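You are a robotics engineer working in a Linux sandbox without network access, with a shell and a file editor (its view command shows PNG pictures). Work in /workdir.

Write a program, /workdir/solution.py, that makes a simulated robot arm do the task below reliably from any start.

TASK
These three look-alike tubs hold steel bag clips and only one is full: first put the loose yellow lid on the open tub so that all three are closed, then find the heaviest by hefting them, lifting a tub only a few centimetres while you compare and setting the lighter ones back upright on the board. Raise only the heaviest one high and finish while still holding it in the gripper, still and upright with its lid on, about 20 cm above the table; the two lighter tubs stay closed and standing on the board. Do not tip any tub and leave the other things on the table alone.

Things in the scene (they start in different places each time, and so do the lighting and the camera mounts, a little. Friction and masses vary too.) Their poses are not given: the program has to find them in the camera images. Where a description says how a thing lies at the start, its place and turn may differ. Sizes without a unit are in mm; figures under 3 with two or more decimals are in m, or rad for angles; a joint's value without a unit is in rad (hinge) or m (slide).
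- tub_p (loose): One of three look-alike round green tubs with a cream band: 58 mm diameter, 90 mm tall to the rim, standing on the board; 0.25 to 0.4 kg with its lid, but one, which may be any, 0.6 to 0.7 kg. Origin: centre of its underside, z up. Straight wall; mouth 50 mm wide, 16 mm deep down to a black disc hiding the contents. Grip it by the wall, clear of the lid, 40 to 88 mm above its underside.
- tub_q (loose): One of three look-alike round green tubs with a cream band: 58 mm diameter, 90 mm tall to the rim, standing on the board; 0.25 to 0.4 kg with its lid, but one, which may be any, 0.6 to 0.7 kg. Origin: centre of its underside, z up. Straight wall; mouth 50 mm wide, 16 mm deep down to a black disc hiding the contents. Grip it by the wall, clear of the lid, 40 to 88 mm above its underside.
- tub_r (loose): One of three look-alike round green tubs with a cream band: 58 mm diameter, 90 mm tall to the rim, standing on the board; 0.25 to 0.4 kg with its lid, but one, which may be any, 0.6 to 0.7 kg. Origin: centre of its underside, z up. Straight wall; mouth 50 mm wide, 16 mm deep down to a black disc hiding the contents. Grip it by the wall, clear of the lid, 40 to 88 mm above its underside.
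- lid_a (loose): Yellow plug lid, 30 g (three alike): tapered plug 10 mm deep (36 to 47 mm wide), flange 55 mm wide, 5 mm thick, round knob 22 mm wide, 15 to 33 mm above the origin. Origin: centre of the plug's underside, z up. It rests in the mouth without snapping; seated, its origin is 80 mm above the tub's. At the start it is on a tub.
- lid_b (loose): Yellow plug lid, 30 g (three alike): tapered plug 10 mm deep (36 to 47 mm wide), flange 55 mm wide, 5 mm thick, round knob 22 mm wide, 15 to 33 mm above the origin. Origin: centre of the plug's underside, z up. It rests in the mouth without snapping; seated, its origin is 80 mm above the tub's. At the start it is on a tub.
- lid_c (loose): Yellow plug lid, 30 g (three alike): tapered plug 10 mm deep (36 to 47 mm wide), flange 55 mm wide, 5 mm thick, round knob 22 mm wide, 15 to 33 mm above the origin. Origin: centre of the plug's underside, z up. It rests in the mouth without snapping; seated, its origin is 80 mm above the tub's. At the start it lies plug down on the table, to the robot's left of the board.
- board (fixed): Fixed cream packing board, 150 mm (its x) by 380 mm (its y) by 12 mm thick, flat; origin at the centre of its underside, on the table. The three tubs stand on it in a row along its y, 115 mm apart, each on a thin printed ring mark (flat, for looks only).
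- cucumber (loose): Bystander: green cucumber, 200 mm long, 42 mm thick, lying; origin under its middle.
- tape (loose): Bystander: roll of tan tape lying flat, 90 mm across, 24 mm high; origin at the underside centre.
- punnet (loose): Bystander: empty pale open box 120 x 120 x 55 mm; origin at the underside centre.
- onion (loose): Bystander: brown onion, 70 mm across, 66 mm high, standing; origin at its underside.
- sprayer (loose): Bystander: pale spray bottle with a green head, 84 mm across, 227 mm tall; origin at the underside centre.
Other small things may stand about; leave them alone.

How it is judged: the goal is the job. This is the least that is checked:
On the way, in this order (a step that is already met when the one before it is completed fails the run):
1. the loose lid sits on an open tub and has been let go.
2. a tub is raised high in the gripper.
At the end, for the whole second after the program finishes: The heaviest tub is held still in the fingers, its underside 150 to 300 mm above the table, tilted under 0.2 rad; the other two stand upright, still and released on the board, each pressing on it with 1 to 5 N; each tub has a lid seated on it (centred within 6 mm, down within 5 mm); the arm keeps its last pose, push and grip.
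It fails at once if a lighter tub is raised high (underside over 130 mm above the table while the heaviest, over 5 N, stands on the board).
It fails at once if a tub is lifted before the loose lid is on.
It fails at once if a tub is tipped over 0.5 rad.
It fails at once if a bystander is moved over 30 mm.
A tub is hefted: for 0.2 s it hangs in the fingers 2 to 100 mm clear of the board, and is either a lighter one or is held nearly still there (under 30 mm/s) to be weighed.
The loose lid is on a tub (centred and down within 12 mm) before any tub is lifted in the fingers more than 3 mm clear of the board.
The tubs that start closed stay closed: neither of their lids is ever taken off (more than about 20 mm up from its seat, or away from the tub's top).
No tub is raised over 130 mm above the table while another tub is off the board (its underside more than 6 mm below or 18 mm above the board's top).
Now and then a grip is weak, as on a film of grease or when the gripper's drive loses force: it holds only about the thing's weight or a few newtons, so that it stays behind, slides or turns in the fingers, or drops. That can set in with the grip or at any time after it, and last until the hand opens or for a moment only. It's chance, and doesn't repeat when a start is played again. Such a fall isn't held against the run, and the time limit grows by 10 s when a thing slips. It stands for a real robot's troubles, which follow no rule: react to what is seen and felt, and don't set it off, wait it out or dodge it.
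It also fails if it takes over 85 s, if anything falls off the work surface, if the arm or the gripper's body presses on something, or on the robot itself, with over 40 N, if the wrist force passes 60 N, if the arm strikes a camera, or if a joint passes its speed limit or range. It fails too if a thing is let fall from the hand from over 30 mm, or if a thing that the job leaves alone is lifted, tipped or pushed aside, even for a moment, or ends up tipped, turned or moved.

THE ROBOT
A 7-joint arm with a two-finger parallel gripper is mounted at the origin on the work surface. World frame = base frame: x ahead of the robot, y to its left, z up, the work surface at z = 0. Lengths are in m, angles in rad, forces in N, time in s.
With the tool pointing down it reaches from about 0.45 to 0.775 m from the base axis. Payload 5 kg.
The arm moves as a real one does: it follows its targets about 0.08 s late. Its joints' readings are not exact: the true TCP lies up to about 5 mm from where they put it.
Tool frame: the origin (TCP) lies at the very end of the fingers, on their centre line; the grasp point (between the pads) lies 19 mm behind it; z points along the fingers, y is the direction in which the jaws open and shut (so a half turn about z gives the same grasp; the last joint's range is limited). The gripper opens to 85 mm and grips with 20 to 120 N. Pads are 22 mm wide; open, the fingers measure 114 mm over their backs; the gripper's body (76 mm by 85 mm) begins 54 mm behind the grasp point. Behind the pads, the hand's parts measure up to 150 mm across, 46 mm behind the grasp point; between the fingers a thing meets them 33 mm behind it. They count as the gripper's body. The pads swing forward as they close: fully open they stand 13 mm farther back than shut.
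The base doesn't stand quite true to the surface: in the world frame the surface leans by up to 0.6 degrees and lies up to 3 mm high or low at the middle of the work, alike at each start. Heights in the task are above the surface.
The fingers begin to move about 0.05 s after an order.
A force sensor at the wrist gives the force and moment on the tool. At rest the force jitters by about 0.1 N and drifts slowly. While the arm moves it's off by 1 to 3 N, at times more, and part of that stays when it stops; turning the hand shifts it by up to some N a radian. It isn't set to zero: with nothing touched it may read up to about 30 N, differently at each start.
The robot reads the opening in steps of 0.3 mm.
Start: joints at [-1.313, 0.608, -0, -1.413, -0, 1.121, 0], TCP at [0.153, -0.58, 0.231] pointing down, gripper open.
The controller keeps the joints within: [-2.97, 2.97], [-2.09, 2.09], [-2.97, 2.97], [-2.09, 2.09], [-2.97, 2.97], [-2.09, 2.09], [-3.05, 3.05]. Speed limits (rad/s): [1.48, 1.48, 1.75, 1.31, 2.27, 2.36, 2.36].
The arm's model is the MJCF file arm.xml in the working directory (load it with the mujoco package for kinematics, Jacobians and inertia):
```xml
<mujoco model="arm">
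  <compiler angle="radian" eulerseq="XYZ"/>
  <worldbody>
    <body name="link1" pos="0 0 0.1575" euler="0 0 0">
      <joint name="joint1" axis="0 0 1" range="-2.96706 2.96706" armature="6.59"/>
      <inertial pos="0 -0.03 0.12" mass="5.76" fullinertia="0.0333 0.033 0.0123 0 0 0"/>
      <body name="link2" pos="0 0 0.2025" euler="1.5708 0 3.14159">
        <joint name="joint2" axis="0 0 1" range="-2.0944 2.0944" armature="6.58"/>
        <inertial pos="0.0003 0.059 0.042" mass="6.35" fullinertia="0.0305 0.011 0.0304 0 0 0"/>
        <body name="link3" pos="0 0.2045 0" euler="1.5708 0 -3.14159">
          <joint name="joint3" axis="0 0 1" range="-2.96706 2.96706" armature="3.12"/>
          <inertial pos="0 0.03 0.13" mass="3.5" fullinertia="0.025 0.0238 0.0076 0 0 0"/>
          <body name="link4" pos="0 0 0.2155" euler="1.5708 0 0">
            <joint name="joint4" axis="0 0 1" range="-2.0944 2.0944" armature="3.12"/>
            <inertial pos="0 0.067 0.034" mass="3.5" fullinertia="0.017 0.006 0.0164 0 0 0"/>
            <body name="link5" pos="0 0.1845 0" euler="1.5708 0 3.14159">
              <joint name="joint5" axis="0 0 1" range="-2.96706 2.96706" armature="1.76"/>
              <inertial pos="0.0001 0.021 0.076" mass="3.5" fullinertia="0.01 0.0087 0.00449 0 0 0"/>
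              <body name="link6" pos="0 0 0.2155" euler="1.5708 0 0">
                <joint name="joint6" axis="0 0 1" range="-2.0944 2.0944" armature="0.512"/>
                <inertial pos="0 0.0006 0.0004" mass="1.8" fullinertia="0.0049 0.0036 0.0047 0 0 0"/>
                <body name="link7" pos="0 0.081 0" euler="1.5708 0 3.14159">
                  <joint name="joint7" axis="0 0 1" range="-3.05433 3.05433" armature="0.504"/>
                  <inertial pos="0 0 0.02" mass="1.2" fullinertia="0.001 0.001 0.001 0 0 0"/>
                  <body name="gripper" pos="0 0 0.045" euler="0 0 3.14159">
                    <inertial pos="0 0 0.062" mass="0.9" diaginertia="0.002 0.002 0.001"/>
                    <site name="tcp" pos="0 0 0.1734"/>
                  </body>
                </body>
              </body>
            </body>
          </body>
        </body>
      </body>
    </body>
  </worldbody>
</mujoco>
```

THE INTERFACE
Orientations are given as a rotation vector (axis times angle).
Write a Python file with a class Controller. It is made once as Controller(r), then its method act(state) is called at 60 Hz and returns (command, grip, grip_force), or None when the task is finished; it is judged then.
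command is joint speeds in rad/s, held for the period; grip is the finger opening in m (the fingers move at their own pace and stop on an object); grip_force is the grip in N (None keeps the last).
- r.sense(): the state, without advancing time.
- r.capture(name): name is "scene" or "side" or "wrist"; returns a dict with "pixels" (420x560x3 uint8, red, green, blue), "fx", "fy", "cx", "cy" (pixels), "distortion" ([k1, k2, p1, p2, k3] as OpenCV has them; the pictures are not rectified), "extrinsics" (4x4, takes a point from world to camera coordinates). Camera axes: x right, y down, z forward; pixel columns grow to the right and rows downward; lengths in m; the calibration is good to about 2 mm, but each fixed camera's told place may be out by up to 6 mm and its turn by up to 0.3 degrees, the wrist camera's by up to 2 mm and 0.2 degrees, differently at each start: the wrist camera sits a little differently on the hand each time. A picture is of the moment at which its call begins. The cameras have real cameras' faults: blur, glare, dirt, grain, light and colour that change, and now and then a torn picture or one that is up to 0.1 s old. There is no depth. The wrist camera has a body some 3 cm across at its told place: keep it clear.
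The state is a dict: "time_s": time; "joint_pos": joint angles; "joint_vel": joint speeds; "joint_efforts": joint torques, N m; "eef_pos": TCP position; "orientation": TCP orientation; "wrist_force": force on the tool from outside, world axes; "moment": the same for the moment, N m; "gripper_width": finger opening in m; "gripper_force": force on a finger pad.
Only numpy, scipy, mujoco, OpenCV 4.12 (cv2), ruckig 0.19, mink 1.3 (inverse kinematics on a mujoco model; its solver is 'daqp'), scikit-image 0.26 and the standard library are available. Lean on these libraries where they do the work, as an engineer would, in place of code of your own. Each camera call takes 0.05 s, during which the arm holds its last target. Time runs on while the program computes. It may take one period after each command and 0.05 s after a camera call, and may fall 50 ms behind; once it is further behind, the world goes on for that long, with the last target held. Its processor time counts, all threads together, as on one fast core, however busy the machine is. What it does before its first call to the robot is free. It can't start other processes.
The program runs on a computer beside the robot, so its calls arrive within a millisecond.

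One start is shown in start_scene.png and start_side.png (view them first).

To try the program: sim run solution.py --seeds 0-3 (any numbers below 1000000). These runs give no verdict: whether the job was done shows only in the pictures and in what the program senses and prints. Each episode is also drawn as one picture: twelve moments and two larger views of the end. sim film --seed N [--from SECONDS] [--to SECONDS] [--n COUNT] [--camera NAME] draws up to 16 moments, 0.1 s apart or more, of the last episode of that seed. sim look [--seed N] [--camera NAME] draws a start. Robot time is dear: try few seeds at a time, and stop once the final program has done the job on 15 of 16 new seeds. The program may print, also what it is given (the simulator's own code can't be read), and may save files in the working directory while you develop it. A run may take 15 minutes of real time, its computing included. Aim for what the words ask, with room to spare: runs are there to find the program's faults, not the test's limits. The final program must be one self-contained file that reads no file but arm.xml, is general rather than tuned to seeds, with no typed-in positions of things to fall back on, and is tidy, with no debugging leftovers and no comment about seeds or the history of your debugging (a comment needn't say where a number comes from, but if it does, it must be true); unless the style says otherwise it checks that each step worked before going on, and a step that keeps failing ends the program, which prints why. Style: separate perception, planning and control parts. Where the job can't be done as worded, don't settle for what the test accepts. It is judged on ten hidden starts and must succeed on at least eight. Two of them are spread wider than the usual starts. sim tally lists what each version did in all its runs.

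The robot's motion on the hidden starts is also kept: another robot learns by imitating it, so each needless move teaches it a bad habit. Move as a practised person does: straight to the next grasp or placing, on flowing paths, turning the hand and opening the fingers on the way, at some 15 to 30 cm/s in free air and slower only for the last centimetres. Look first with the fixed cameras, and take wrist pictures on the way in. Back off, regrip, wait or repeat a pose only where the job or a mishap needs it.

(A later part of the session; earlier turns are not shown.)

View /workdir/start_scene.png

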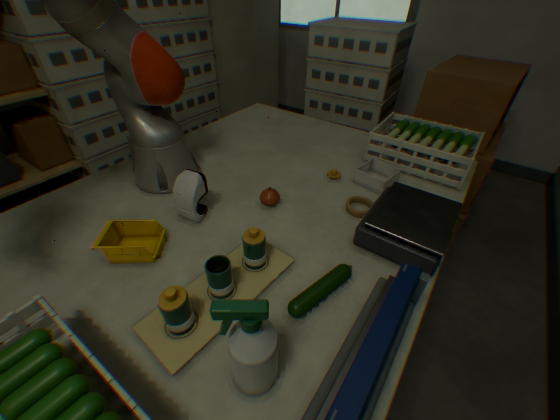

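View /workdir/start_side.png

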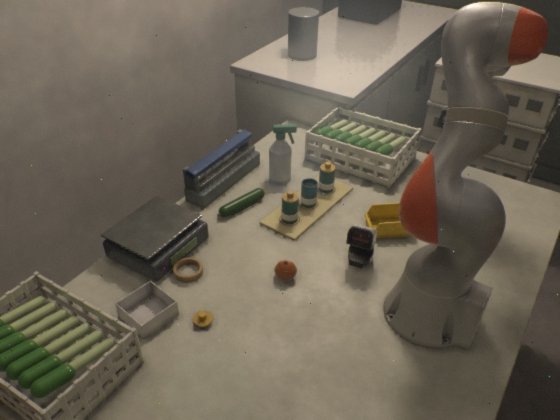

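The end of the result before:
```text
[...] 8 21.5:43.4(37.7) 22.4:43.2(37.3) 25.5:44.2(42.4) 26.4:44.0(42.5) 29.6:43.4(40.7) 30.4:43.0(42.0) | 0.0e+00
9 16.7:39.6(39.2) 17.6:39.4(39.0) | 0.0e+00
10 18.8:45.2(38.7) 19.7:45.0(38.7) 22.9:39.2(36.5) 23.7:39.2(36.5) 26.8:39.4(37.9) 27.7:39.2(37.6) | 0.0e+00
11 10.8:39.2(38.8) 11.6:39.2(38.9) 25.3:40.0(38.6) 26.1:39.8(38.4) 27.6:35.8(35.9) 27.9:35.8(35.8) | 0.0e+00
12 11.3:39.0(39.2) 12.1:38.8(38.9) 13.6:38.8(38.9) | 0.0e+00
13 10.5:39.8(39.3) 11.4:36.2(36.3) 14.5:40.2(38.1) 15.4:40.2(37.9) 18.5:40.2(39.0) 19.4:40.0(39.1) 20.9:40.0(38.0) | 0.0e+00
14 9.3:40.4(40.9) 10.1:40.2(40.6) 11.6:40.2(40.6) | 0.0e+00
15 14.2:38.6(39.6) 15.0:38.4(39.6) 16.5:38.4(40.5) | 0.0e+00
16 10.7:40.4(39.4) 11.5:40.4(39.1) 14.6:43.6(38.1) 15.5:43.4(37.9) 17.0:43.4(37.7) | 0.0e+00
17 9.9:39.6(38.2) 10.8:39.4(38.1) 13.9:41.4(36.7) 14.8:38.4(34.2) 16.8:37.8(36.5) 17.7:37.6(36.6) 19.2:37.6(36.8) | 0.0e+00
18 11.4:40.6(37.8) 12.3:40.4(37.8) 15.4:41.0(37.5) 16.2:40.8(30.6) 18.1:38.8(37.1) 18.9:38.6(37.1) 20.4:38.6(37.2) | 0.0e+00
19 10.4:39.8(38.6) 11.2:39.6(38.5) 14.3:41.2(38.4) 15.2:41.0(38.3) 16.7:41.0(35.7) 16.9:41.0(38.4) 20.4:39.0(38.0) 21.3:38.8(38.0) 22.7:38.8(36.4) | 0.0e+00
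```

```bash
cd /workdir; sim run solution.py --seeds 300-307 | grep -v drawn | sed 's/(forces.*limit)//'
```

```bash
cd /workdir; sed -n '1,/^# -* task/p' solution.py; python -m pyflakes solution.py 2>&1 | head
```

```text
seed 300: ran (22.22 s, 0.32 s of it while the program computed)
  peaks : {'wrist_N': 18.51, 'joint_speed': 0.41}
  printed:
      8.8 s  the lid is on
     10.8 s  tub 2 weighs 3.71 N
     14.8 s  tub 3 weighs 2.63 N
     19.4 s  tub 1 weighs 6.40 N
     20.9 s  holding the heaviest tub
seed 301: ran (17.43 s, 0.27 s of it while the program computed)
  peaks : {'wrist_N': 17.74, 'joint_speed': 0.4}
  printed:
      8.6 s  the lid is on
     10.6 s  tub 2 weighs 3.00 N
     14.6 s  tub 3 weighs 6.62 N
     16.1 s  holding the heaviest tub
seed 302: ran (18.35 s, 0.22 s of it while the program computed)
  peaks : {'wrist_N': 13.45, 'joint_speed': 0.4}
  printed:
      9.5 s  the lid is on
     11.5 s  tub 1 weighs 3.71 N
     15.5 s  tub 2 weighs 6.73 N
     17.0 s  holding the heaviest tub
seed 303: ran (22.98 s, 0.23 s of it while the program computed)
  peaks : {'wrist_N': 14.39, 'joint_speed': 0.45}
  printed:
      9.6 s  the lid is on
     11.6 s  tub 2 weighs 3.17 N
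     15.6 s  tub 3 weighs 3.03 N
     20.2 s  tub 1 weighs 6.55 N
     21.6 s  holding the heaviest tub
seed 304: ran (18.48 s, 0.22 s of it while the program computed)
  peaks : {'wrist_N': 16.98, 'joint_speed': 0.46}
  printed:
      9.7 s  the lid is on
     11.7 s  tub 1 weighs 3.34 N
     15.7 s  tub 2 weighs 6.72 N
     17.1 s  holding the heaviest tub
seed 305: ran (22.2 s, 0.15 s of it while the program computed)
  peaks : {'wrist_N': 11.89, 'joint_speed': 0.4}
  printed:
      9.4 s  the lid is on
     11.4 s  tub 1 weighs 3.68 N
     15.4 s  tub 2 weighs 2.97 N
     19.4 s  tub 3 weighs 6.89 N
     20.9 s  holding the heaviest tub
seed 306: ran (14.87 s, 0.22 s of it while the program computed)
  peaks : {'wrist_N': 9.66, 'joint_speed': 0.4}
  printed:
     10.0 s  the lid is on
     12.1 s  tub 2 weighs 6.72 N
     13.5 s  holding the heaviest tub
seed 307: ran (22.6 s, 0.2 s of it while the program computed)
  peaks : {'wrist_N': 12.68, 'joint_speed': 0.4}
  printed:
      9.8 s  the lid is on
     11.8 s  tub 1 weighs 3.60 N
     15.8 s  tub 2 weighs 3.14 N
     19.8 s  tub 3 weighs 6.37 N
     21.2 s  holding the heaviest tub
8 run
```

```text
"""Close the open tub, heft the tubs to find the full one, and hold that one up.

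Perception   the fixed cameras give the layout; the wrist camera refines each round top in 3-D.
Planning     the hand's heading and rounded up-across-down paths.
Control      jerk-limited path following (ruckig) through differential IK (mink).
Task         the steps, each with its check and its recovery.

A hand pose is (x, y, z, heading) of the TCP, with the tool pointing down.
"""
from collections import deque
from dataclasses import dataclass

import cv2
import mink
import mujoco
import numpy as np
import ruckig
from scipy.ndimage import gaussian_filter1d, maximum_filter
from scipy.optimize import least_squares
from scipy.spatial.transform import Rotation

DT = 1 / 60
UP = np.array([0.0, 0.0, 1.0])

# Sizes of the things. A lid is located by the centre of its flange's upper face.
BOARD_TOP = 0.012
TUB_RADIUS, TUB_HEIGHT, TUB_PITCH = 0.029, 0.090, 0.115
MOUTH_RADIUS = 0.025
FLANGE_RADIUS, FLANGE_THICKNESS = 0.0275, 0.005
LID_HEIGHT = 0.015                       # plug's underside to flange top
KNOB_WIDTH, KNOB_HEIGHT = 0.022, 0.018
CLOSED_HEIGHT = TUB_HEIGHT + FLANGE_THICKNESS
SPRAYER_HEIGHT = 0.227
LEAST_WEIGHT, FULL_WEIGHT = 1.8, 5.2     # the light tubs weigh 2.5 to 3.9 N, the full one over 5.9 N

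# How they are handled.
KNOB_GRIP_RISE = 0.006                   # TCP above the flange when holding a knob
HIGH_KNOB_GRIP_RISE = 0.011              # the same beside a tub, so the gripper's body clears it
TUB_GRIP_DROP = 0.038                    # TCP below the flange when holding a tub
KNOB_OPENING, FULL_OPENING = 0.044, 0.085
KNOB_FORCE, TUB_FORCE = 25.0, 40.0
HEFT_LIFT, FINAL_HEIGHT = 0.020, 0.20
SLIGHT_SLIP, SLIP_LIMIT = 0.003, 0.009
SEAT_TOLERANCE = 0.004
ATTEMPTS = 4


class TaskFailed(Exception):
    """A step cannot be done; the message says why."""


# ------------------------------------------------------------------ perception

class View:
    """A calibrated picture that is sampled at world points."""

    def __init__(self, shot):
        self.rgb = cv2.GaussianBlur(shot["pixels"].astype(np.float32), (0, 0), 0.7)
        self.noise_floor = 0.15 * float(np.percentile(self.rgb[::8, ::8, 1], 75)) + 1
        self.rotation, self.shift = shot["extrinsics"][:3, :3], shot["extrinsics"][:3, 3]
        self.eye = -self.rotation.T @ self.shift
        self.lens = [shot[key] for key in ("fx", "fy", "cx", "cy")] + list(shot["distortion"])

    def sample(self, image, points):
        """Values of `image` at an (m, n, 3) array of points; zero outside the picture."""
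        fx, fy, cx, cy, k1, k2, p1, p2, k3 = self.lens
        local = points @ self.rotation.T + self.shift
        depth = np.maximum(local[..., 2], 1e-3)
        x, y = np.clip(local[..., 0] / depth, -1.1, 1.1), np.clip(local[..., 1] / depth, -0.8, 0.8)
        r2 = x * x + y * y
        gain = 1 + r2 * (k1 + r2 * (k2 + r2 * k3))
        u = fx * (x * gain + 2 * p1 * x * y + p2 * (r2 + 2 * x * x)) + cx
        v = fy * (y * gain + 2 * p2 * x * y + p1 * (r2 + 2 * y * y)) + cy
        return cv2.remap(image, u.astype(np.float32), v.astype(np.float32), cv2.INTER_LINEAR)

    def warmth(self, points):
        """High on a yellow lid, in light or shade."""
        red, _, blue = np.moveaxis(self.sample(self.rgb, points), -1, 0)
        return (red - blue) / (red + blue + self.noise_floor)

    def teal(self, points):
        """High on a tub's rim, and level on everything less green than the background."""
        red, green, _ = np.moveaxis(self.sample(self.rgb, points), -1, 0)
        teal = (green - red) / (6 * self.noise_floor)
        return np.maximum(teal, np.percentile(teal, 40))


class WristCamera:
    """Gives views whose `hand` is the TCP's position at the moment the picture shows."""

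    def __init__(self, robot):
        self.robot = robot
        extrinsics = robot.capture("wrist")["extrinsics"]
        self.tcp = extrinsics[:3] @ np.r_[robot.sense()["eef_pos"], 1.0]

    def look(self):
        view = View(self.robot.capture("wrist"))
        view.hand = view.rotation.T @ (self.tcp - view.shift)
        return view


def at_height(xy, z):
    return np.dstack([xy, np.full(xy.shape[:2], z)])


def grid(xs, ys):
    return np.stack(np.meshgrid(xs, ys, indexing="ij"), -1)


def peak(score):
    return np.unravel_index(score.argmax(), score.shape)


def ring(radius, z, degrees):
    """Probe offsets (towards the camera, sideways, height) on a level circle."""
    return [(radius * np.cos(a), radius * np.sin(a), z) for a in np.radians(degrees)]


CELL = 0.004
WORKSPACE = grid(np.arange(0.2, 0.85, CELL), np.arange(-0.6, 0.66, CELL))


class ColourView(View):
    """A view with 0..1 maps of tub green and lid yellow, white-balanced on the table."""

    def __init__(self, shot):
        super().__init__(shot)
        table = self.sample(self.rgb, at_height(WORKSPACE[::4, ::4], 0.0)).reshape(-1, 3)
        table = table[table.min(1) > 3]
        table = table[table[:, 1] >= np.percentile(table[:, 1], 30)]
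        cast = np.median(table / table[:, 1:2], axis=0)
        log = np.log(self.rgb / cast + 0.06 * np.median(table[:, 1])).astype(np.float32)
        red, warm = log[..., 0] - log[..., 1], log[..., 1] - log[..., 2]

        def ramp(value, zero, one):
            return np.clip((value - zero) / (one - zero), 0, 1)

        self.green = ramp(red, -0.04, -0.24) * ramp(warm, 0.5, 0.3) * ramp(warm, -0.35, -0.2)
        self.yellow = ramp(warm, 0.15, 0.6) * ramp(red, -0.02, 0.06) * ramp(warm - red, 0.03, 0.23)

    def probe(self, image, places, offsets):
        """Mean of `image` over a pattern of offsets around each of the (m, n, 2) places."""
        towards = self.eye[:2] - places
        towards /= np.linalg.norm(towards, axis=-1, keepdims=True) + 1e-9
        across = towards[..., ::-1] * [-1, 1]
        return np.mean([self.sample(image, at_height(places + a * towards + b * across, z))
                        for a, b, z in offsets], axis=0)


def find_tubs(views):
    """The row's three (x, y), right to left, and the index of the open tub; None if unclear."""
    wall = [p for z in (0.042, 0.06, 0.08) for p in ring(TUB_RADIUS, BOARD_TOP + z, (-50, 0, 50))]
    not_wall = (ring(TUB_RADIUS, BOARD_TOP + 0.022, (-40, 0, 40))
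                + ring(TUB_RADIUS + 0.01, BOARD_TOP + 0.06, (-90, 90)))
    single = np.mean([v.probe(v.green, WORKSPACE, wall) - v.probe(v.green, WORKSPACE, not_wall)
                      for v in views], axis=0)
    best, row = 0.0, None
    for turn in np.arange(-np.pi / 2, np.pi / 2, 0.02):
        step = TUB_PITCH * np.array([-np.sin(turn), np.cos(turn)])
        score = single + sum(cv2.warpAffine(single, np.c_[np.eye(2), k * step[::-1] / CELL],
                                            single.shape[::-1]) for k in (-1, 1))
        if score.max() / 3 > best:
            best, row = score.max() / 3, WORKSPACE[peak(score)] + np.outer([-1, 0, 1], step)
    if best < 0.25:
        return None
    top = ring(0.014, BOARD_TOP + CLOSED_HEIGHT, range(0, 360, 45))
    lidded = np.mean([v.probe(v.yellow, row[None], top)[0] for v in views], axis=0)
    least, second, _ = np.sort(lidded)
    return (row, int(lidded.argmin())) if second - least > 0.12 else None


def find_lids(views, row, region):
    """Likely places of the loose lid within a mask of the workspace, best first."""
    along = (row[2] - row[0]) / (2 * TUB_PITCH)
    offset = WORKSPACE - row[1]
    on_board = (np.abs(offset @ along) < 0.19) & (np.abs(offset @ [along[1], -along[0]]) < 0.075)
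    face = ring(0.018, LID_HEIGHT, range(0, 360, 45)) + [(0, 0, LID_HEIGHT), (0, 0, 0.03)]
    around = ring(0.042, LID_HEIGHT, range(0, 360, 45))
    scores = []
    for v in views:
        score = np.clip(v.probe(v.yellow, WORKSPACE, face) - v.probe(v.yellow, WORKSPACE, around), 0, 1)
        for tub in row:                  # a view says nothing about places behind a tub's top
            scale = (v.eye[2] - LID_HEIGHT) / (v.eye[2] - BOARD_TOP - CLOSED_HEIGHT)
            behind = v.eye[:2] + (tub - v.eye[:2]) * scale
            score[np.linalg.norm(WORKSPACE - behind, axis=-1) < 0.033 * scale] = 0.05
        scores.append(score)
    second, first = np.sort(scores, axis=0)[-2:]
    score = np.sqrt(first * (second + 0.05)) * region
    score[np.linalg.norm(WORKSPACE[:, :, None] - row, axis=-1).min(-1) < 0.05] = 0
    places = []
    while score.max() > 0.18 and len(places) < 3:
        cell = peak(score)
        places.append(np.r_[WORKSPACE[cell], LID_HEIGHT + BOARD_TOP * on_board[cell]])
        score[np.linalg.norm(WORKSPACE - WORKSPACE[cell], axis=-1) < 0.06] = 0
    return places


def find_yellow_clutter(views, lid):
    """A mask of the workspace around yellow things on the table other than the loose `lid`."""
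    yellow = np.min([v.sample(v.yellow, at_height(WORKSPACE, LID_HEIGHT)) for v in views], axis=0)
    yellow[np.linalg.norm(WORKSPACE - lid[:2], axis=-1) < 0.06] = 0
    return maximum_filter(cv2.blur(yellow, (7, 7)), size=round(0.16 / CELL)) > 0.7


def find_sprayer_head(views):
    """The (x, y) cells that are green in every view at the height of the sprayer's head."""
    level = at_height(WORKSPACE, SPRAYER_HEIGHT - 0.012)
    green = np.min([v.sample(v.green, level) for v in views], axis=0)
    return WORKSPACE[cv2.blur(green, (3, 3)) > 0.5]


def fit_top(view, guess, is_rim=False, reach=0.03):
    """Centre (x, y, z) of a lid's flange, or of an open rim, near `guess`; None if not seen.

    A ring filter finds it roughly; a circle of the known radius is then fitted to the rays through
    its outline, about half of which may be hidden. A rim is too thin to give its own depth, so it
    keeps the height of `guess`.
    """
    radius = (MOUTH_RADIUS + TUB_RADIUS) / 2 if is_rim else FLANGE_RADIUS
    tolerance = 0.0015 if is_rim else 0.0008
    tint = view.teal if is_rim else view.warmth

    span = np.arange(-35, 36) * 0.001
    out = np.linalg.norm(grid(span, span), axis=-1) - radius
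    if is_rim:
        inside, outside = np.abs(out) < 0.002, np.abs(np.abs(out) - 0.005) < 0.002
    else:
        inside, outside = np.abs(out + 0.003) < 0.003, np.abs(out - 0.003) < 0.003
    kernel = (inside / inside.sum() - outside / outside.sum()).astype(np.float32)
    span = np.arange(-reach - 0.035, reach + 0.0355, 0.001)
    plane = grid(span, span) + guess[:2]
    i, j = peak(cv2.matchTemplate(tint(at_height(plane, guess[2])), kernel, cv2.TM_CCORR))
    centre = np.r_[plane[i + 35, j + 35], guess[2]]

    angles = np.linspace(0, 2 * np.pi, 64, endpoint=False)
    spokes = np.c_[np.cos(angles), np.sin(angles)]
    # On the side towards the camera the clear edge is the mouth's, or the flange's lower one.
    facing = spokes @ (view.eye[:2] - centre[:2]) > 0
    if is_rim:
        radii, signs, drops = np.where(facing, MOUTH_RADIUS, TUB_RADIUS), 2 * facing - 1, 0 * angles
    else:
        radii, signs, drops = 0 * angles + radius, 0 * angles - 1, FLANGE_THICKNESS * facing
    for width in (0.006, 0.003):
        steps = np.arange(-width - 0.002, width + 0.002, 0.0002)
        points = centre[:2] + spokes[:, None] * (radii[:, None] + steps)[..., None]
        strength = 12 * signs[:, None] * gaussian_filter1d(
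            tint(at_height(points, centre[2])), 3, axis=1, order=1)
        strength[:, np.abs(steps) > width] = 0
        seen = strength.max(1) > max(0.02, 0.2 * np.percentile(strength.max(1), 80))
        if seen.sum() < 20:
            return None
        outline = points[seen, strength.argmax(1)[seen]]
        slopes = (outline - view.eye[:2]) / (centre[2] - view.eye[2])

        def misfit(c):
            z = guess[2] if is_rim else c[2]
            hits = view.eye[:2] + slopes * (z - drops[seen] - view.eye[2])[:, None]
            return np.linalg.norm(hits - c[:2], axis=1) - radii[seen]

        free = slice(2 if is_rim else 3)
        centre[free] = least_squares(misfit, centre[free], loss="cauchy", f_scale=tolerance / 2,
                                     x_scale=0.001, max_nfev=20, gtol=None, xtol=1e-5).x
    fits = np.sum(np.abs(misfit(centre)) < tolerance) >= 20
    near = abs(centre[2] - guess[2]) < 0.03
    return centre if fits and near else None


def fit_held_lid(view, expected):
    """A lid's place relative to the TCP, near the `expected` one; None if it is not there."""
    flange = fit_top(view, view.hand + expected, reach=0.014)
    return None if flange is None else flange - view.hand


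def measure_hang(view):
    """How high a gripped tub's lid is above the TCP; None if no lid shows there.

    The hand hides much of the lid, so only the flange's front edge is used and the tub is taken to
    be centred. That gives changes of the height well, but not the height itself.
    """
    towards = view.eye - view.hand
    angles = np.arctan2(towards[1], towards[0]) + np.linspace(-0.6, 0.6, 25)
    edge = view.hand + FLANGE_RADIUS * np.c_[np.cos(angles), np.sin(angles), 0 * angles]
    heights = TUB_GRIP_DROP + np.arange(-0.035, 0.018, 0.0002)
    profile = view.warmth(edge[:, None] + (heights - FLANGE_THICKNESS)[:, None] * UP).mean(0)
    step = 20 * gaussian_filter1d(profile, 7, order=1)
    return heights[step.argmax()] if step.max() > 0.15 else None


class Target:
    """The place of a top: a guess, then the latest (closest) sighting unless that is an outlier."""

    def __init__(self, guess, is_rim=False):
        self.guess, self.is_rim, self.sightings = np.array(guess), is_rim, []

    @property
    def place(self):
        if len(self.sightings) < 3:
            return self.sightings[-1] if self.sightings else self.guess
        latest, median = self.sightings[-1], np.median(self.sightings[-3:], axis=0)
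        return latest if np.linalg.norm(latest - median) < 0.0035 else median

    def aim(self, view, offset):
        """Take in a picture; returns the place plus `offset`, or None while it is still unseen."""
        centre = fit_top(view, self.guess, self.is_rim)
        if centre is not None:
            self.sightings.append(centre)
        return self.place + offset if self.sightings else None


# -------------------------------------------------------------------- planning

INNER_REACH = 0.47
# Discs (x, y, radius) covering the hand from above: body, knuckles and camera.
HAND_OUTLINE = np.array([[0, 0, 0.055], [0, 0.055, 0.025], [0, -0.055, 0.025], [0.073, -0.012, 0.025]])


def choose_heading(sites, tall, low=(), preferred=0.0):
    """The heading nearest to `preferred` that keeps the hand clear at each of the (x, y) sites.

    `tall` are points that the whole hand must avoid, `low` centres of tubs that only the knuckles reach.
    """
    def crowding(discs, points, margin):
        if not len(points):
            return 0.0
        centres = sites[:, None] + discs[:, :2]
        gaps = np.linalg.norm(centres[:, :, None] - points, axis=-1) - discs[:, 2:]
        return np.maximum(margin - gaps.min(axis=(0, 2)), 0).sum()

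    def cost(heading):
        discs = Rotation.from_euler("z", heading).apply(HAND_OUTLINE)
        return (0.012 * abs(heading - preferred) + crowding(discs, tall, 0.06)
                + crowding(discs[1:3], low, TUB_RADIUS + 0.03))

    return min(np.arange(-16, 20) / 10, key=cost)


class Path:
    """A polyline with rounded corners; the heading turns smoothly over the first part of it."""

    def __init__(self, start, waypoints, heading=None, rounding=()):
        corners = np.array([start[:3], *waypoints])
        lengths = np.linalg.norm(np.diff(corners, axis=0), axis=1) + 1e-9
        u = np.linspace(0, 1, 40)[:, None]
        points = [corners[:1]]
        for i, wanted in enumerate(rounding, 1):
            before = corners[i] + (corners[i - 1] - corners[i]) * min(
                wanted / lengths[i - 1], 1.0 if i == 1 else 0.5)
            after = corners[i] + (corners[i + 1] - corners[i]) * min(
                wanted / lengths[i], 1.0 if i == len(rounding) else 0.5)
            points.append((1 - u) ** 2 * before + 2 * u * (1 - u) * corners[i] + u ** 2 * after)
        self.points = np.vstack(points + [corners[-1:]])
        self.marks = np.r_[0, np.cumsum(np.linalg.norm(np.diff(self.points, axis=0), axis=1) + 1e-9)]
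        self.length, self.end = self.marks[-1], corners[-1]
        self.headings = start[3], start[3] if heading is None else heading

    def pose(self, distance):
        u = np.clip(distance / (0.8 * self.length), 0, 1)
        heading = np.interp(u * u * (3 - 2 * u), (0, 1), self.headings)
        return np.r_[[np.interp(distance, self.marks, axis) for axis in self.points.T], heading]


def plan_sweep(start, goal, heading):
    """Round the base, higher than the sprayer, and down onto the goal."""
    first, last = np.arctan2(start[1], start[0]), np.arctan2(goal[1], goal[0])
    radius = INNER_REACH / np.cos((last - first) / 8)
    waypoints = [(radius * np.cos(bearing), radius * np.sin(bearing), SPRAYER_HEIGHT + rise)
                 for bearing, rise in zip(np.linspace(first, last, 5)[1:-1], (0.04, 0.03, 0.0))]
    return Path(start, [*waypoints, (*goal[:2], 0.19), goal], heading, (0.2, 0.2, 0.2, 0.11))


def is_above(pose, goal):
    return np.linalg.norm(goal[:2] - pose[:2]) < 0.04


def plan_hop(start, goal, heading, level, rounding):
    """Up to `level`, across and down; `rounding` holds the sizes of the two corners."""
    if is_above(start, goal):
        return Path(start, [(*goal[:2], 0.7 * start[2] + 0.3 * goal[2]), goal], heading, (0.02,))
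    if start[2] > level - 0.01:
        return Path(start, [(*goal[:2], level), goal], heading, rounding[1:])
    return Path(start, [(*start[:2], level), (*goal[:2], level), goal], heading, rounding)


# --------------------------------------------------------------------- control

JOINT_SPEEDS = np.array([1.48, 1.48, 1.75, 1.31, 2.27, 2.36, 2.36])
FREE_SPEED, APPROACH_SPEED, FINAL_SPEED, TOUCH_SPEED = 0.28, 0.15, 0.06, 0.014


class Profile:
    """Jerk-limited motion of some coordinates from zero, advanced in half periods."""

    def __init__(self, size, acceleration):
        self.size, self.generator = size, ruckig.Ruckig(size, DT / 2)
        self.now, self.next = ruckig.InputParameter(size), ruckig.OutputParameter(size)
        self.now.current_position = [0.0] * size
        self.now.max_acceleration, self.now.max_jerk = [acceleration] * size, [7.0] * size
        self.head_for([0.0] * size, FINAL_SPEED)
        self.done = False

    @property
    def position(self):
        return np.array(self.now.current_position)

    def head_for(self, target, speed, exit_speed=0.0):
        self.now.target_position = list(target)
        self.now.max_velocity, self.now.target_velocity = [speed] * self.size, [exit_speed] * self.size
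        self.done = False

    def brake(self):
        self.now.control_interface = ruckig.ControlInterface.Velocity
        self.now.target_velocity = [0.0] * self.size
        self.now.max_acceleration, self.now.max_jerk = [2.0] * self.size, [25.0] * self.size
        self.done = False

    def advance(self):
        self.done = self.generator.update(self.now, self.next) == ruckig.Result.Finished
        self.next.pass_to_input(self.now)


class Arm:
    """Turns hand poses into joint speeds. Its motions are generators that yield once per period."""

    def __init__(self):
        model = mujoco.MjModel.from_xml_path("arm.xml")
        self.joints = mink.Configuration(model)
        # Position comes first: close to the base, where the elbow runs out, the hand leans a little.
        self.reach = mink.FrameTask("tcp", "site", position_cost=1.0, orientation_cost=0.04)
        self.elbow = mink.PostureTask(model, cost=[1e-4, 1e-4, 0.05, 1e-4, 1e-4, 1e-4, 1e-4])
        self.limits = [
            mink.ConfigurationLimit(model, min_distance_from_limits=0.03),
            mink.VelocityLimit(model, {f"joint{i}": 0.8 * v for i, v in enumerate(JOINT_SPEEDS, 1)})]
        self.state = self.pose = None
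        self.lifts = deque(maxlen=30)
        self.opening, self.force = FULL_OPENING, KNOB_FORCE

    def observe(self, state):
        if self.state is None:
            self.joints.update(state["joint_pos"])
            self.elbow.set_target(state["joint_pos"])
            x_axis = Rotation.from_rotvec(state["orientation"]).apply([1, 0, 0])
            self.pose = np.r_[state["eef_pos"], np.arctan2(x_axis[1], x_axis[0])]
        self.state = state
        self.lifts.append(state["wrist_force"][2])

    def command(self):
        turn = mink.SO3.from_rpy_radians(np.pi, 0.0, self.pose[3])
        self.reach.set_target(mink.SE3.from_rotation_and_translation(turn, self.pose[:3]))
        speeds = mink.solve_ik(self.joints, [self.reach, self.elbow], DT, "daqp", damping=1e-6,
                               limits=self.limits)
        self.joints.integrate_inplace(speeds, DT)
        return speeds, self.opening, self.force

    @property
    def position(self):
        return self.state["eef_pos"]

    @property
    def width(self):
        return self.state["gripper_width"]

    @property
    def grip_is_weak(self):
        return self.state["gripper_force"] < 0.4 * self.force

    def upward_force(self, samples):
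        """The median of the latest readings of the vertical wrist force, not zeroed."""
        return float(np.median(list(self.lifts)[-samples:]))

    def wait(self, seconds, until=None):
        for _ in range(round(seconds / DT)):
            if until and until():
                return
            yield

    def close(self, size, force):
        """Close on a thing of about that size, gently at the last; returns the opening reached."""
        self.opening, self.force = size + 0.004, force
        yield from self.wait(0.6, lambda: self.width < size + 0.012)
        while self.opening > size - 0.003:
            self.opening -= 0.05 * DT
            yield
        self.opening = 0.0
        widths = deque(maxlen=7)

        def stopped():
            widths.append(self.width)
            return len(widths) == widths.maxlen and np.ptp(widths) < 0.0004

        yield from self.wait(1.5, stopped)
        return self.width

    def open(self, opening, enough):
        self.opening = opening
        yield from self.wait(1.0, lambda: self.width > enough)

    def follow(self, path, speed, slow=(), looks=(), aim=None, touch=None, abort=None):
        """Follow a path; returns "arrived", "touched", "unseen" or "aborted".

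        slow    (distance left, speed) pairs for the last stretches
        looks   distances left at which aim() takes a picture and gives a better end point;
                the arm brakes if the last of them gives None
        touch   (distance left, force): from there on, stop when pushed up by that force
        abort   a test that brakes the arm when it turns true
        """
        stretches = [(path.length - left, v) for left, v in slow] + [(path.length, 0.0)]
        while len(stretches) > 1 and stretches[0][0] < 0.2 * stretches[0][1]:
            speed = stretches.pop(0)[1]      # too short to speed up in
        looks = [left for left in looks[:-1] if left < path.length] + list(looks[-1:])
        progress, shift = Profile(1, 0.8), Profile(3, 0.5)
        progress.head_for(stretches[0][:1], speed, stretches[0][1])
        baseline, outcome = None, "arrived"

        def advance(half_periods):
            for _ in range(half_periods):
                progress.advance()
                shift.advance()
                if progress.done and len(stretches) > 1:
                    cruise = stretches.pop(0)[1]
                    progress.head_for(stretches[0][:1], cruise, stretches[0][1])
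            self.pose = path.pose(progress.position[0]) + np.r_[shift.position, 0.0]

        def brake(reason):
            nonlocal outcome
            outcome = reason
            del stretches[1:], looks[:]
            progress.brake()
            shift.brake()

        while not (progress.done and shift.done):
            advance(2)
            left = path.length - progress.position[0]
            if outcome == "arrived" and abort and abort():
                brake("aborted")
            if touch and left < touch[0]:
                if baseline is None:
                    baseline = self.upward_force(30)
                if self.upward_force(1) - baseline > touch[1]:
                    self.pose = np.r_[self.position + 0.0003 * UP, self.pose[3]]
                    yield
                    return "touched"
            if looks and left < looks[0]:
                # The target stands still for three periods during a picture: make up half of
                # that beforehand and half afterwards, so that the arm keeps its pace.
                looks.pop(0)
                advance(3)
                yield
                goal = aim()
                if goal is not None:
                    shift.head_for(goal - path.end, FINAL_SPEED)
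                elif not looks:
                    brake("unseen")
                advance(3)
            else:
                yield
        return outcome

    def move_up(self, distance, speed=APPROACH_SPEED, **options):
        path = Path(self.pose, [self.pose[:3] + distance * UP])
        return (yield from self.follow(path, speed, **options))

    def turn_over(self, goal, heading):
        """Move level to above `goal`, slowly enough to turn to `heading` meanwhile."""
        start, end = self.pose, np.r_[goal[:2], self.pose[2], heading]
        seconds = max(0.5 + abs(heading - start[3]) / 1.4, np.linalg.norm(end[:2] - start[:2]) / 0.18)
        for u in np.linspace(0, 1, round(seconds / DT)):
            self.pose = start + (end - start) * u * u * (3 - 2 * u)
            yield

    def rise_to(self, height):
        if height > self.pose[2] + 0.005:
            yield from self.move_up(height - self.pose[2])


# ------------------------------------------------------------------------ task
```

```bash
cd /workdir; sed -i 's/T.hold is/T.hang is/' dev/fault.py; (cat solution.py dev/hook.py; echo "MODES=('heft','raise')"; cat dev/fault.py) > dev/inj.py; sim run dev/inj.py --seeds 306 | grep -v drawn; sim run solution.py --seeds 308-315 | grep -v drawn | sed 's/(forces.*limit)//'; python - <<'E'
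import cv2,glob,numpy as np
o=[]
for s in range(300,316):
    f=sorted(glob.glob(f'pics/film_*_{s}.png'),key=lambda n:int(n.split('_')[1]))[0]
    im=cv2.resize(cv2.imread(f)[675:],None,fx=.55,fy=.55,interpolation=3)
    o.append(cv2.putText(im,str(s),(80,30),0,1,(0,0,255),2))
o+=[0*o[0]]*2
cv2.imwrite('dev/e0.png',np.vstack([np.hstack(o[i:i+3]) for i in range(0,18,3)]))
E
sim tally | tail -25
```

View /workdir/dev/e0.png

```text
seed 306: ran (18.4 s, 0.1 s of it while the program computed)
  peaks (forces smoothed over 0.04 s; joint_speed as a share of its limit): {'wrist_N': 14.79, 'joint_speed': 0.4}
  printed:
    log 20
      9.9 s  the lid is on
    inject heft 11.45
     11.9 s  the tub slipped while it was hefted
     14.2 s  tub 2 weighs 6.39 N
    inject raise 14.75
     15.0 s  the tub slipped while it was raised
    Stopped: the tub is no longer to be seen standing on the board.
1 run
seed 308: ran (24.68 s, 0.15 s of it while the program computed)
  peaks : {'wrist_N': 13.22, 'joint_speed': 0.4}
  printed:
      6.1 s  the lid slipped from the fingers
     11.9 s  the lid is on
     13.9 s  tub 1 weighs 2.83 N
     17.9 s  tub 2 weighs 3.00 N
     21.9 s  tub 3 weighs 6.67 N
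     23.3 s  holding the heaviest tub
seed 309: ran (17.84 s, 0.14 s of it while the program computed)
  peaks : {'wrist_N': 12.92, 'joint_speed': 0.4}
  printed:
      9.0 s  the lid is on
     11.0 s  tub 3 weighs 3.32 N
     15.0 s  tub 2 weighs 6.49 N
     16.5 s  holding the heaviest tub
seed 310: ran (22.49 s, 0.24 s of it while the program computed)
  peaks : {'wrist_N': 12.82, 'joint_speed': 0.4}
  printed:
      9.7 s  the lid is on
     11.7 s  tub 3 weighs 3.58 N
     15.7 s  tub 2 weighs 3.44 N
     19.7 s  tub 1 weighs 6.58 N
     21.1 s  holding the heaviest tub
seed 311: ran (23.14 s, 0.23 s of it while the program computed)
  peaks : {'wrist_N': 15.34, 'joint_speed': 0.41}
  printed:
     10.3 s  the lid is on
     12.3 s  tub 1 weighs 3.13 N
     16.3 s  tub 2 weighs 3.17 N
     20.3 s  tub 3 weighs 6.41 N
     21.8 s  holding the heaviest tub
seed 312: ran (18.0 s, 0.25 s of it while the program computed)
  peaks : {'wrist_N': 17.63, 'joint_speed': 0.44}
  printed:
      9.2 s  the lid is on
     11.2 s  tub 3 weighs 3.79 N
     15.2 s  tub 2 weighs 5.95 N
     16.6 s  holding the heaviest tub
seed 313: ran (13.27 s, 0.23 s of it while the program computed)
  peaks : {'wrist_N': 15.45, 'joint_speed': 0.4}
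  printed:
      8.4 s  the lid is on
     10.4 s  tub 3 weighs 6.38 N
     11.9 s  holding the heaviest tub
seed 314: ran (14.47 s, 0.2 s of it while the program computed)
  peaks : {'wrist_N': 19.09, 'joint_speed': 0.6}
  printed:
      9.6 s  the lid is on
     11.7 s  tub 2 weighs 6.61 N
     13.1 s  holding the heaviest tub
seed 315: ran (13.59 s, 0.16 s of it while the program computed)
  peaks : {'wrist_N': 13.85, 'joint_speed': 0.4}
  printed:
      8.7 s  the lid is on
     10.8 s  tub 2 weighs 6.76 N
     12.2 s  holding the heaviest tub
8 run
versions 1-5: 23 runs
version 6, dev/logged.py: 3 runs, on seeds 2-4; peak wrist force 27 N, highest fall 0 mm, largest shift of a thing to be left alone 187 mm
version 7, dev/inj.py: 1 runs, on seeds 5; peak wrist force 12 N, highest fall 0 mm, largest shift of a thing to be left alone 1 mm
version 8, dev/inj.py: 1 runs, on seeds 6; peak wrist force 18 N, highest fall 8 mm, largest shift of a thing to be left alone 187 mm
version 9, dev/inj.py: 1 runs, on seeds 3; peak wrist force 4 N, highest fall 68 mm, largest shift of a thing to be left alone 0 mm
version 10, dev/inj.py: 2 runs, on seeds 3,9; peak wrist force 16 N, highest fall 58 mm, largest shift of a thing to be left alone 10 mm
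version 11, dev/inj.py: 1 runs, on seeds 3; peak wrist force 17 N, highest fall 73 mm, largest shift of a thing to be left alone 27 mm
version 12, dev/inj.py: 1 runs, on seeds 9; peak wrist force 10 N, highest fall 76 mm, largest shift of a thing to be left alone 185 mm
version 13, dev/logged.py: 6 runs, on seeds 100-105; peak wrist force 19 N, highest fall 0 mm, largest shift of a thing to be left alone 187 mm
version 14, solution.py: 16 runs, on seeds 200-215; peak wrist force 24 N, highest fall 3 mm, largest shift of a thing to be left alone 188 mm
version 15, dev/logged.py: 2 runs, on seeds 207,214; peak wrist force 19 N, highest fall 3 mm, largest shift of a thing to be left alone 187 mm
version 16, solution.py as it stands: 16 runs, on seeds 300-315; peak wrist force 19 N, highest fall 4 mm, largest shift of a thing to be left alone 187 mm
version 17, dev/inj.py: 1 runs, on seeds 306; peak wrist force 15 N, highest fall 51 mm, largest shift of a thing to be left alone 107 mm
```

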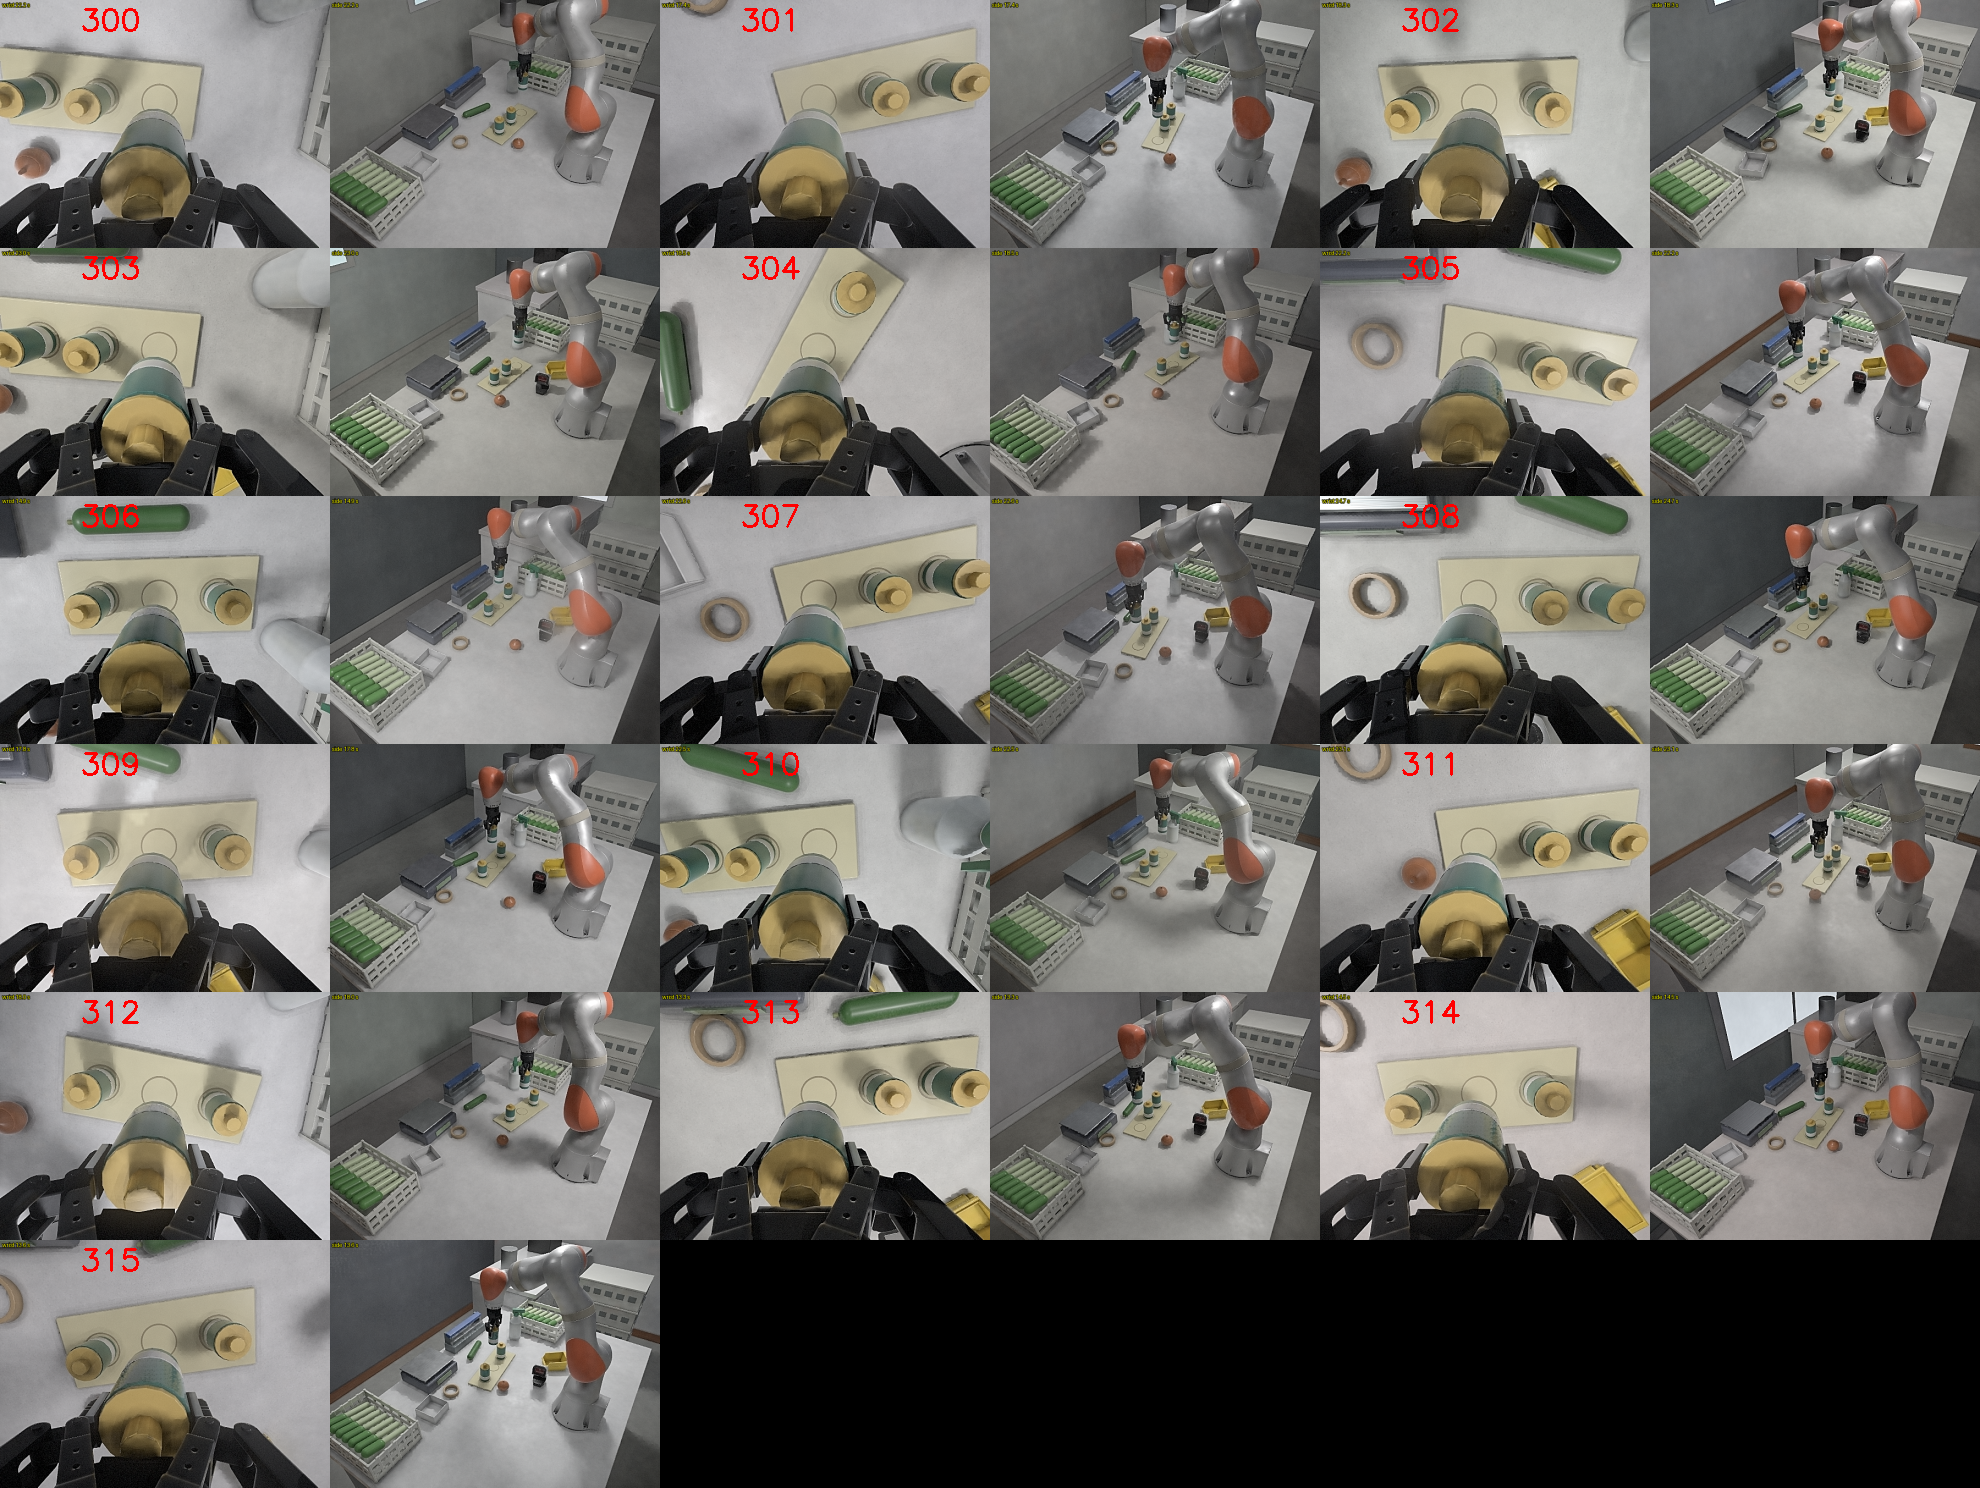

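```bash
cd /workdir; python - <<'E'
import cv2,glob,numpy as np
o=[]
F=lambda s:sorted(glob.glob(f'pics/film_*_{s}.png'),key=lambda n:int(n.split('_')[1]))
for s in range(300,316):
    im=cv2.imread(F(s)[0]); a,b=im[:225,:300],im[450:675,900:]
    g=lambda x:cv2.cvtColor(x,cv2.COLOR_BGR2GRAY)
    o.append(cv2.resize(np.dstack([g(a),g(a),g(b)]),None,fx=1.5,fy=1.5,interpolation=2))
m=np.vstack([np.hstack(o[i:i+4]) for i in range(0,16,4)])
e=cv2.imread(F(306)[-1])[675:]; cv2.imwrite('dev/e0.png',np.vstack([m,cv2.copyMakeBorder(e,0,0,0,600,0)]))
E
rm -rf __pycache__; ls
```

View /workdir/dev/e0.png

```text
arm.xml
data
dev
pics
solution.py
start_scene.png
start_side.png
```

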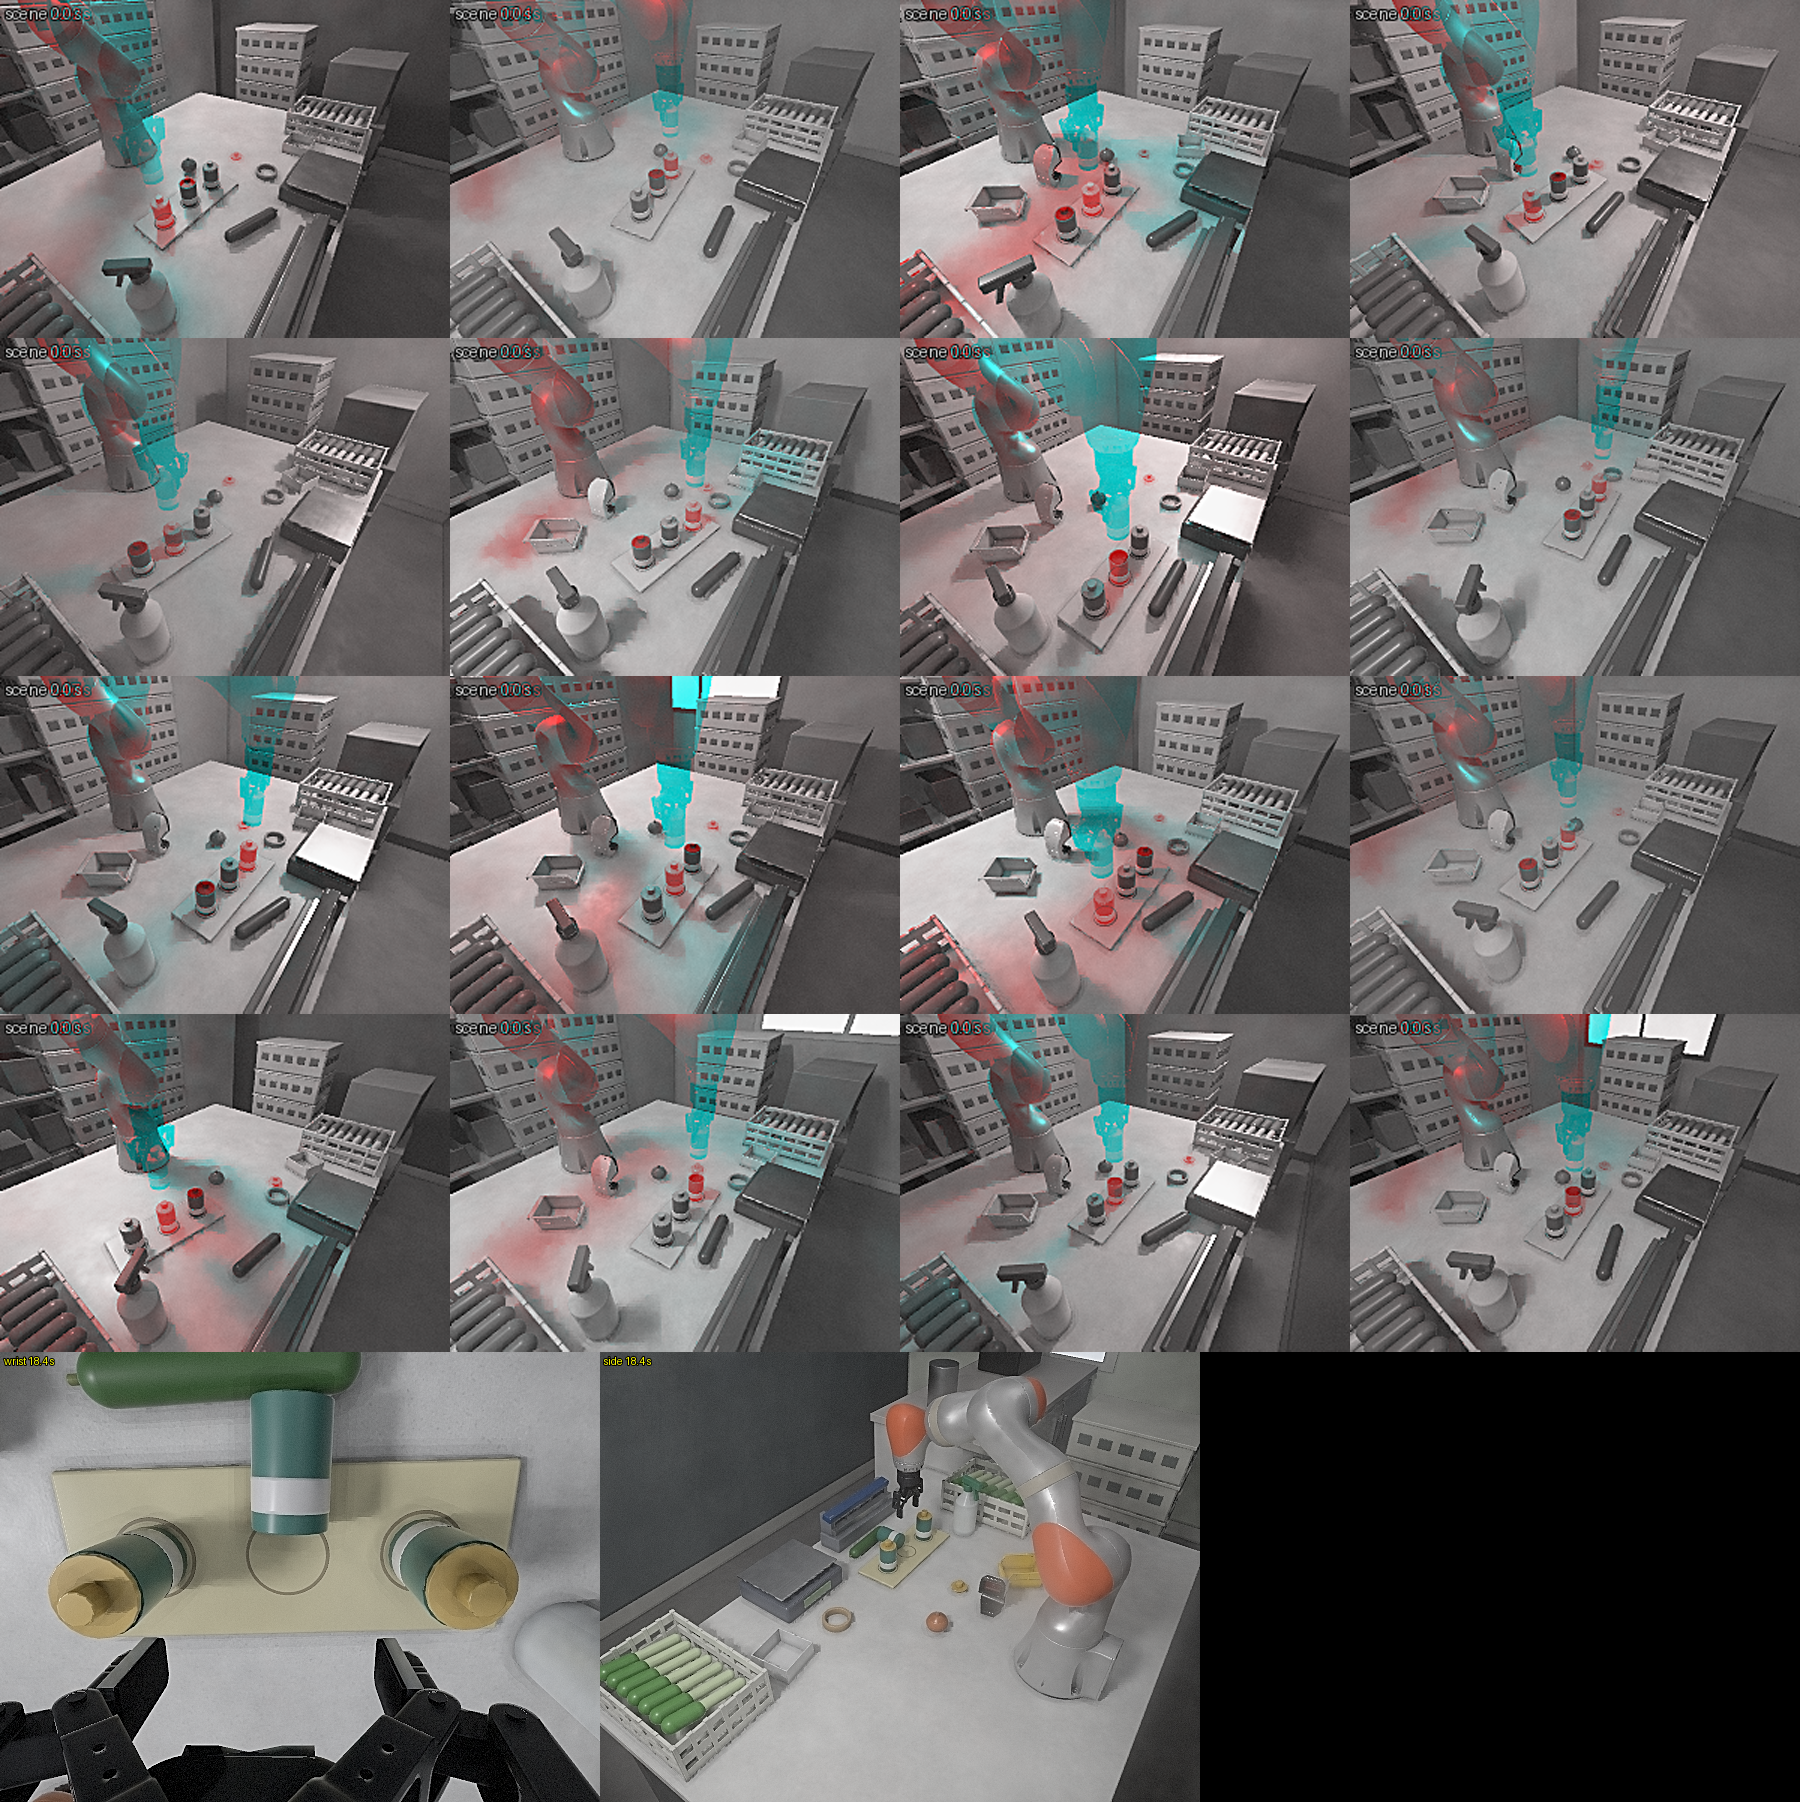

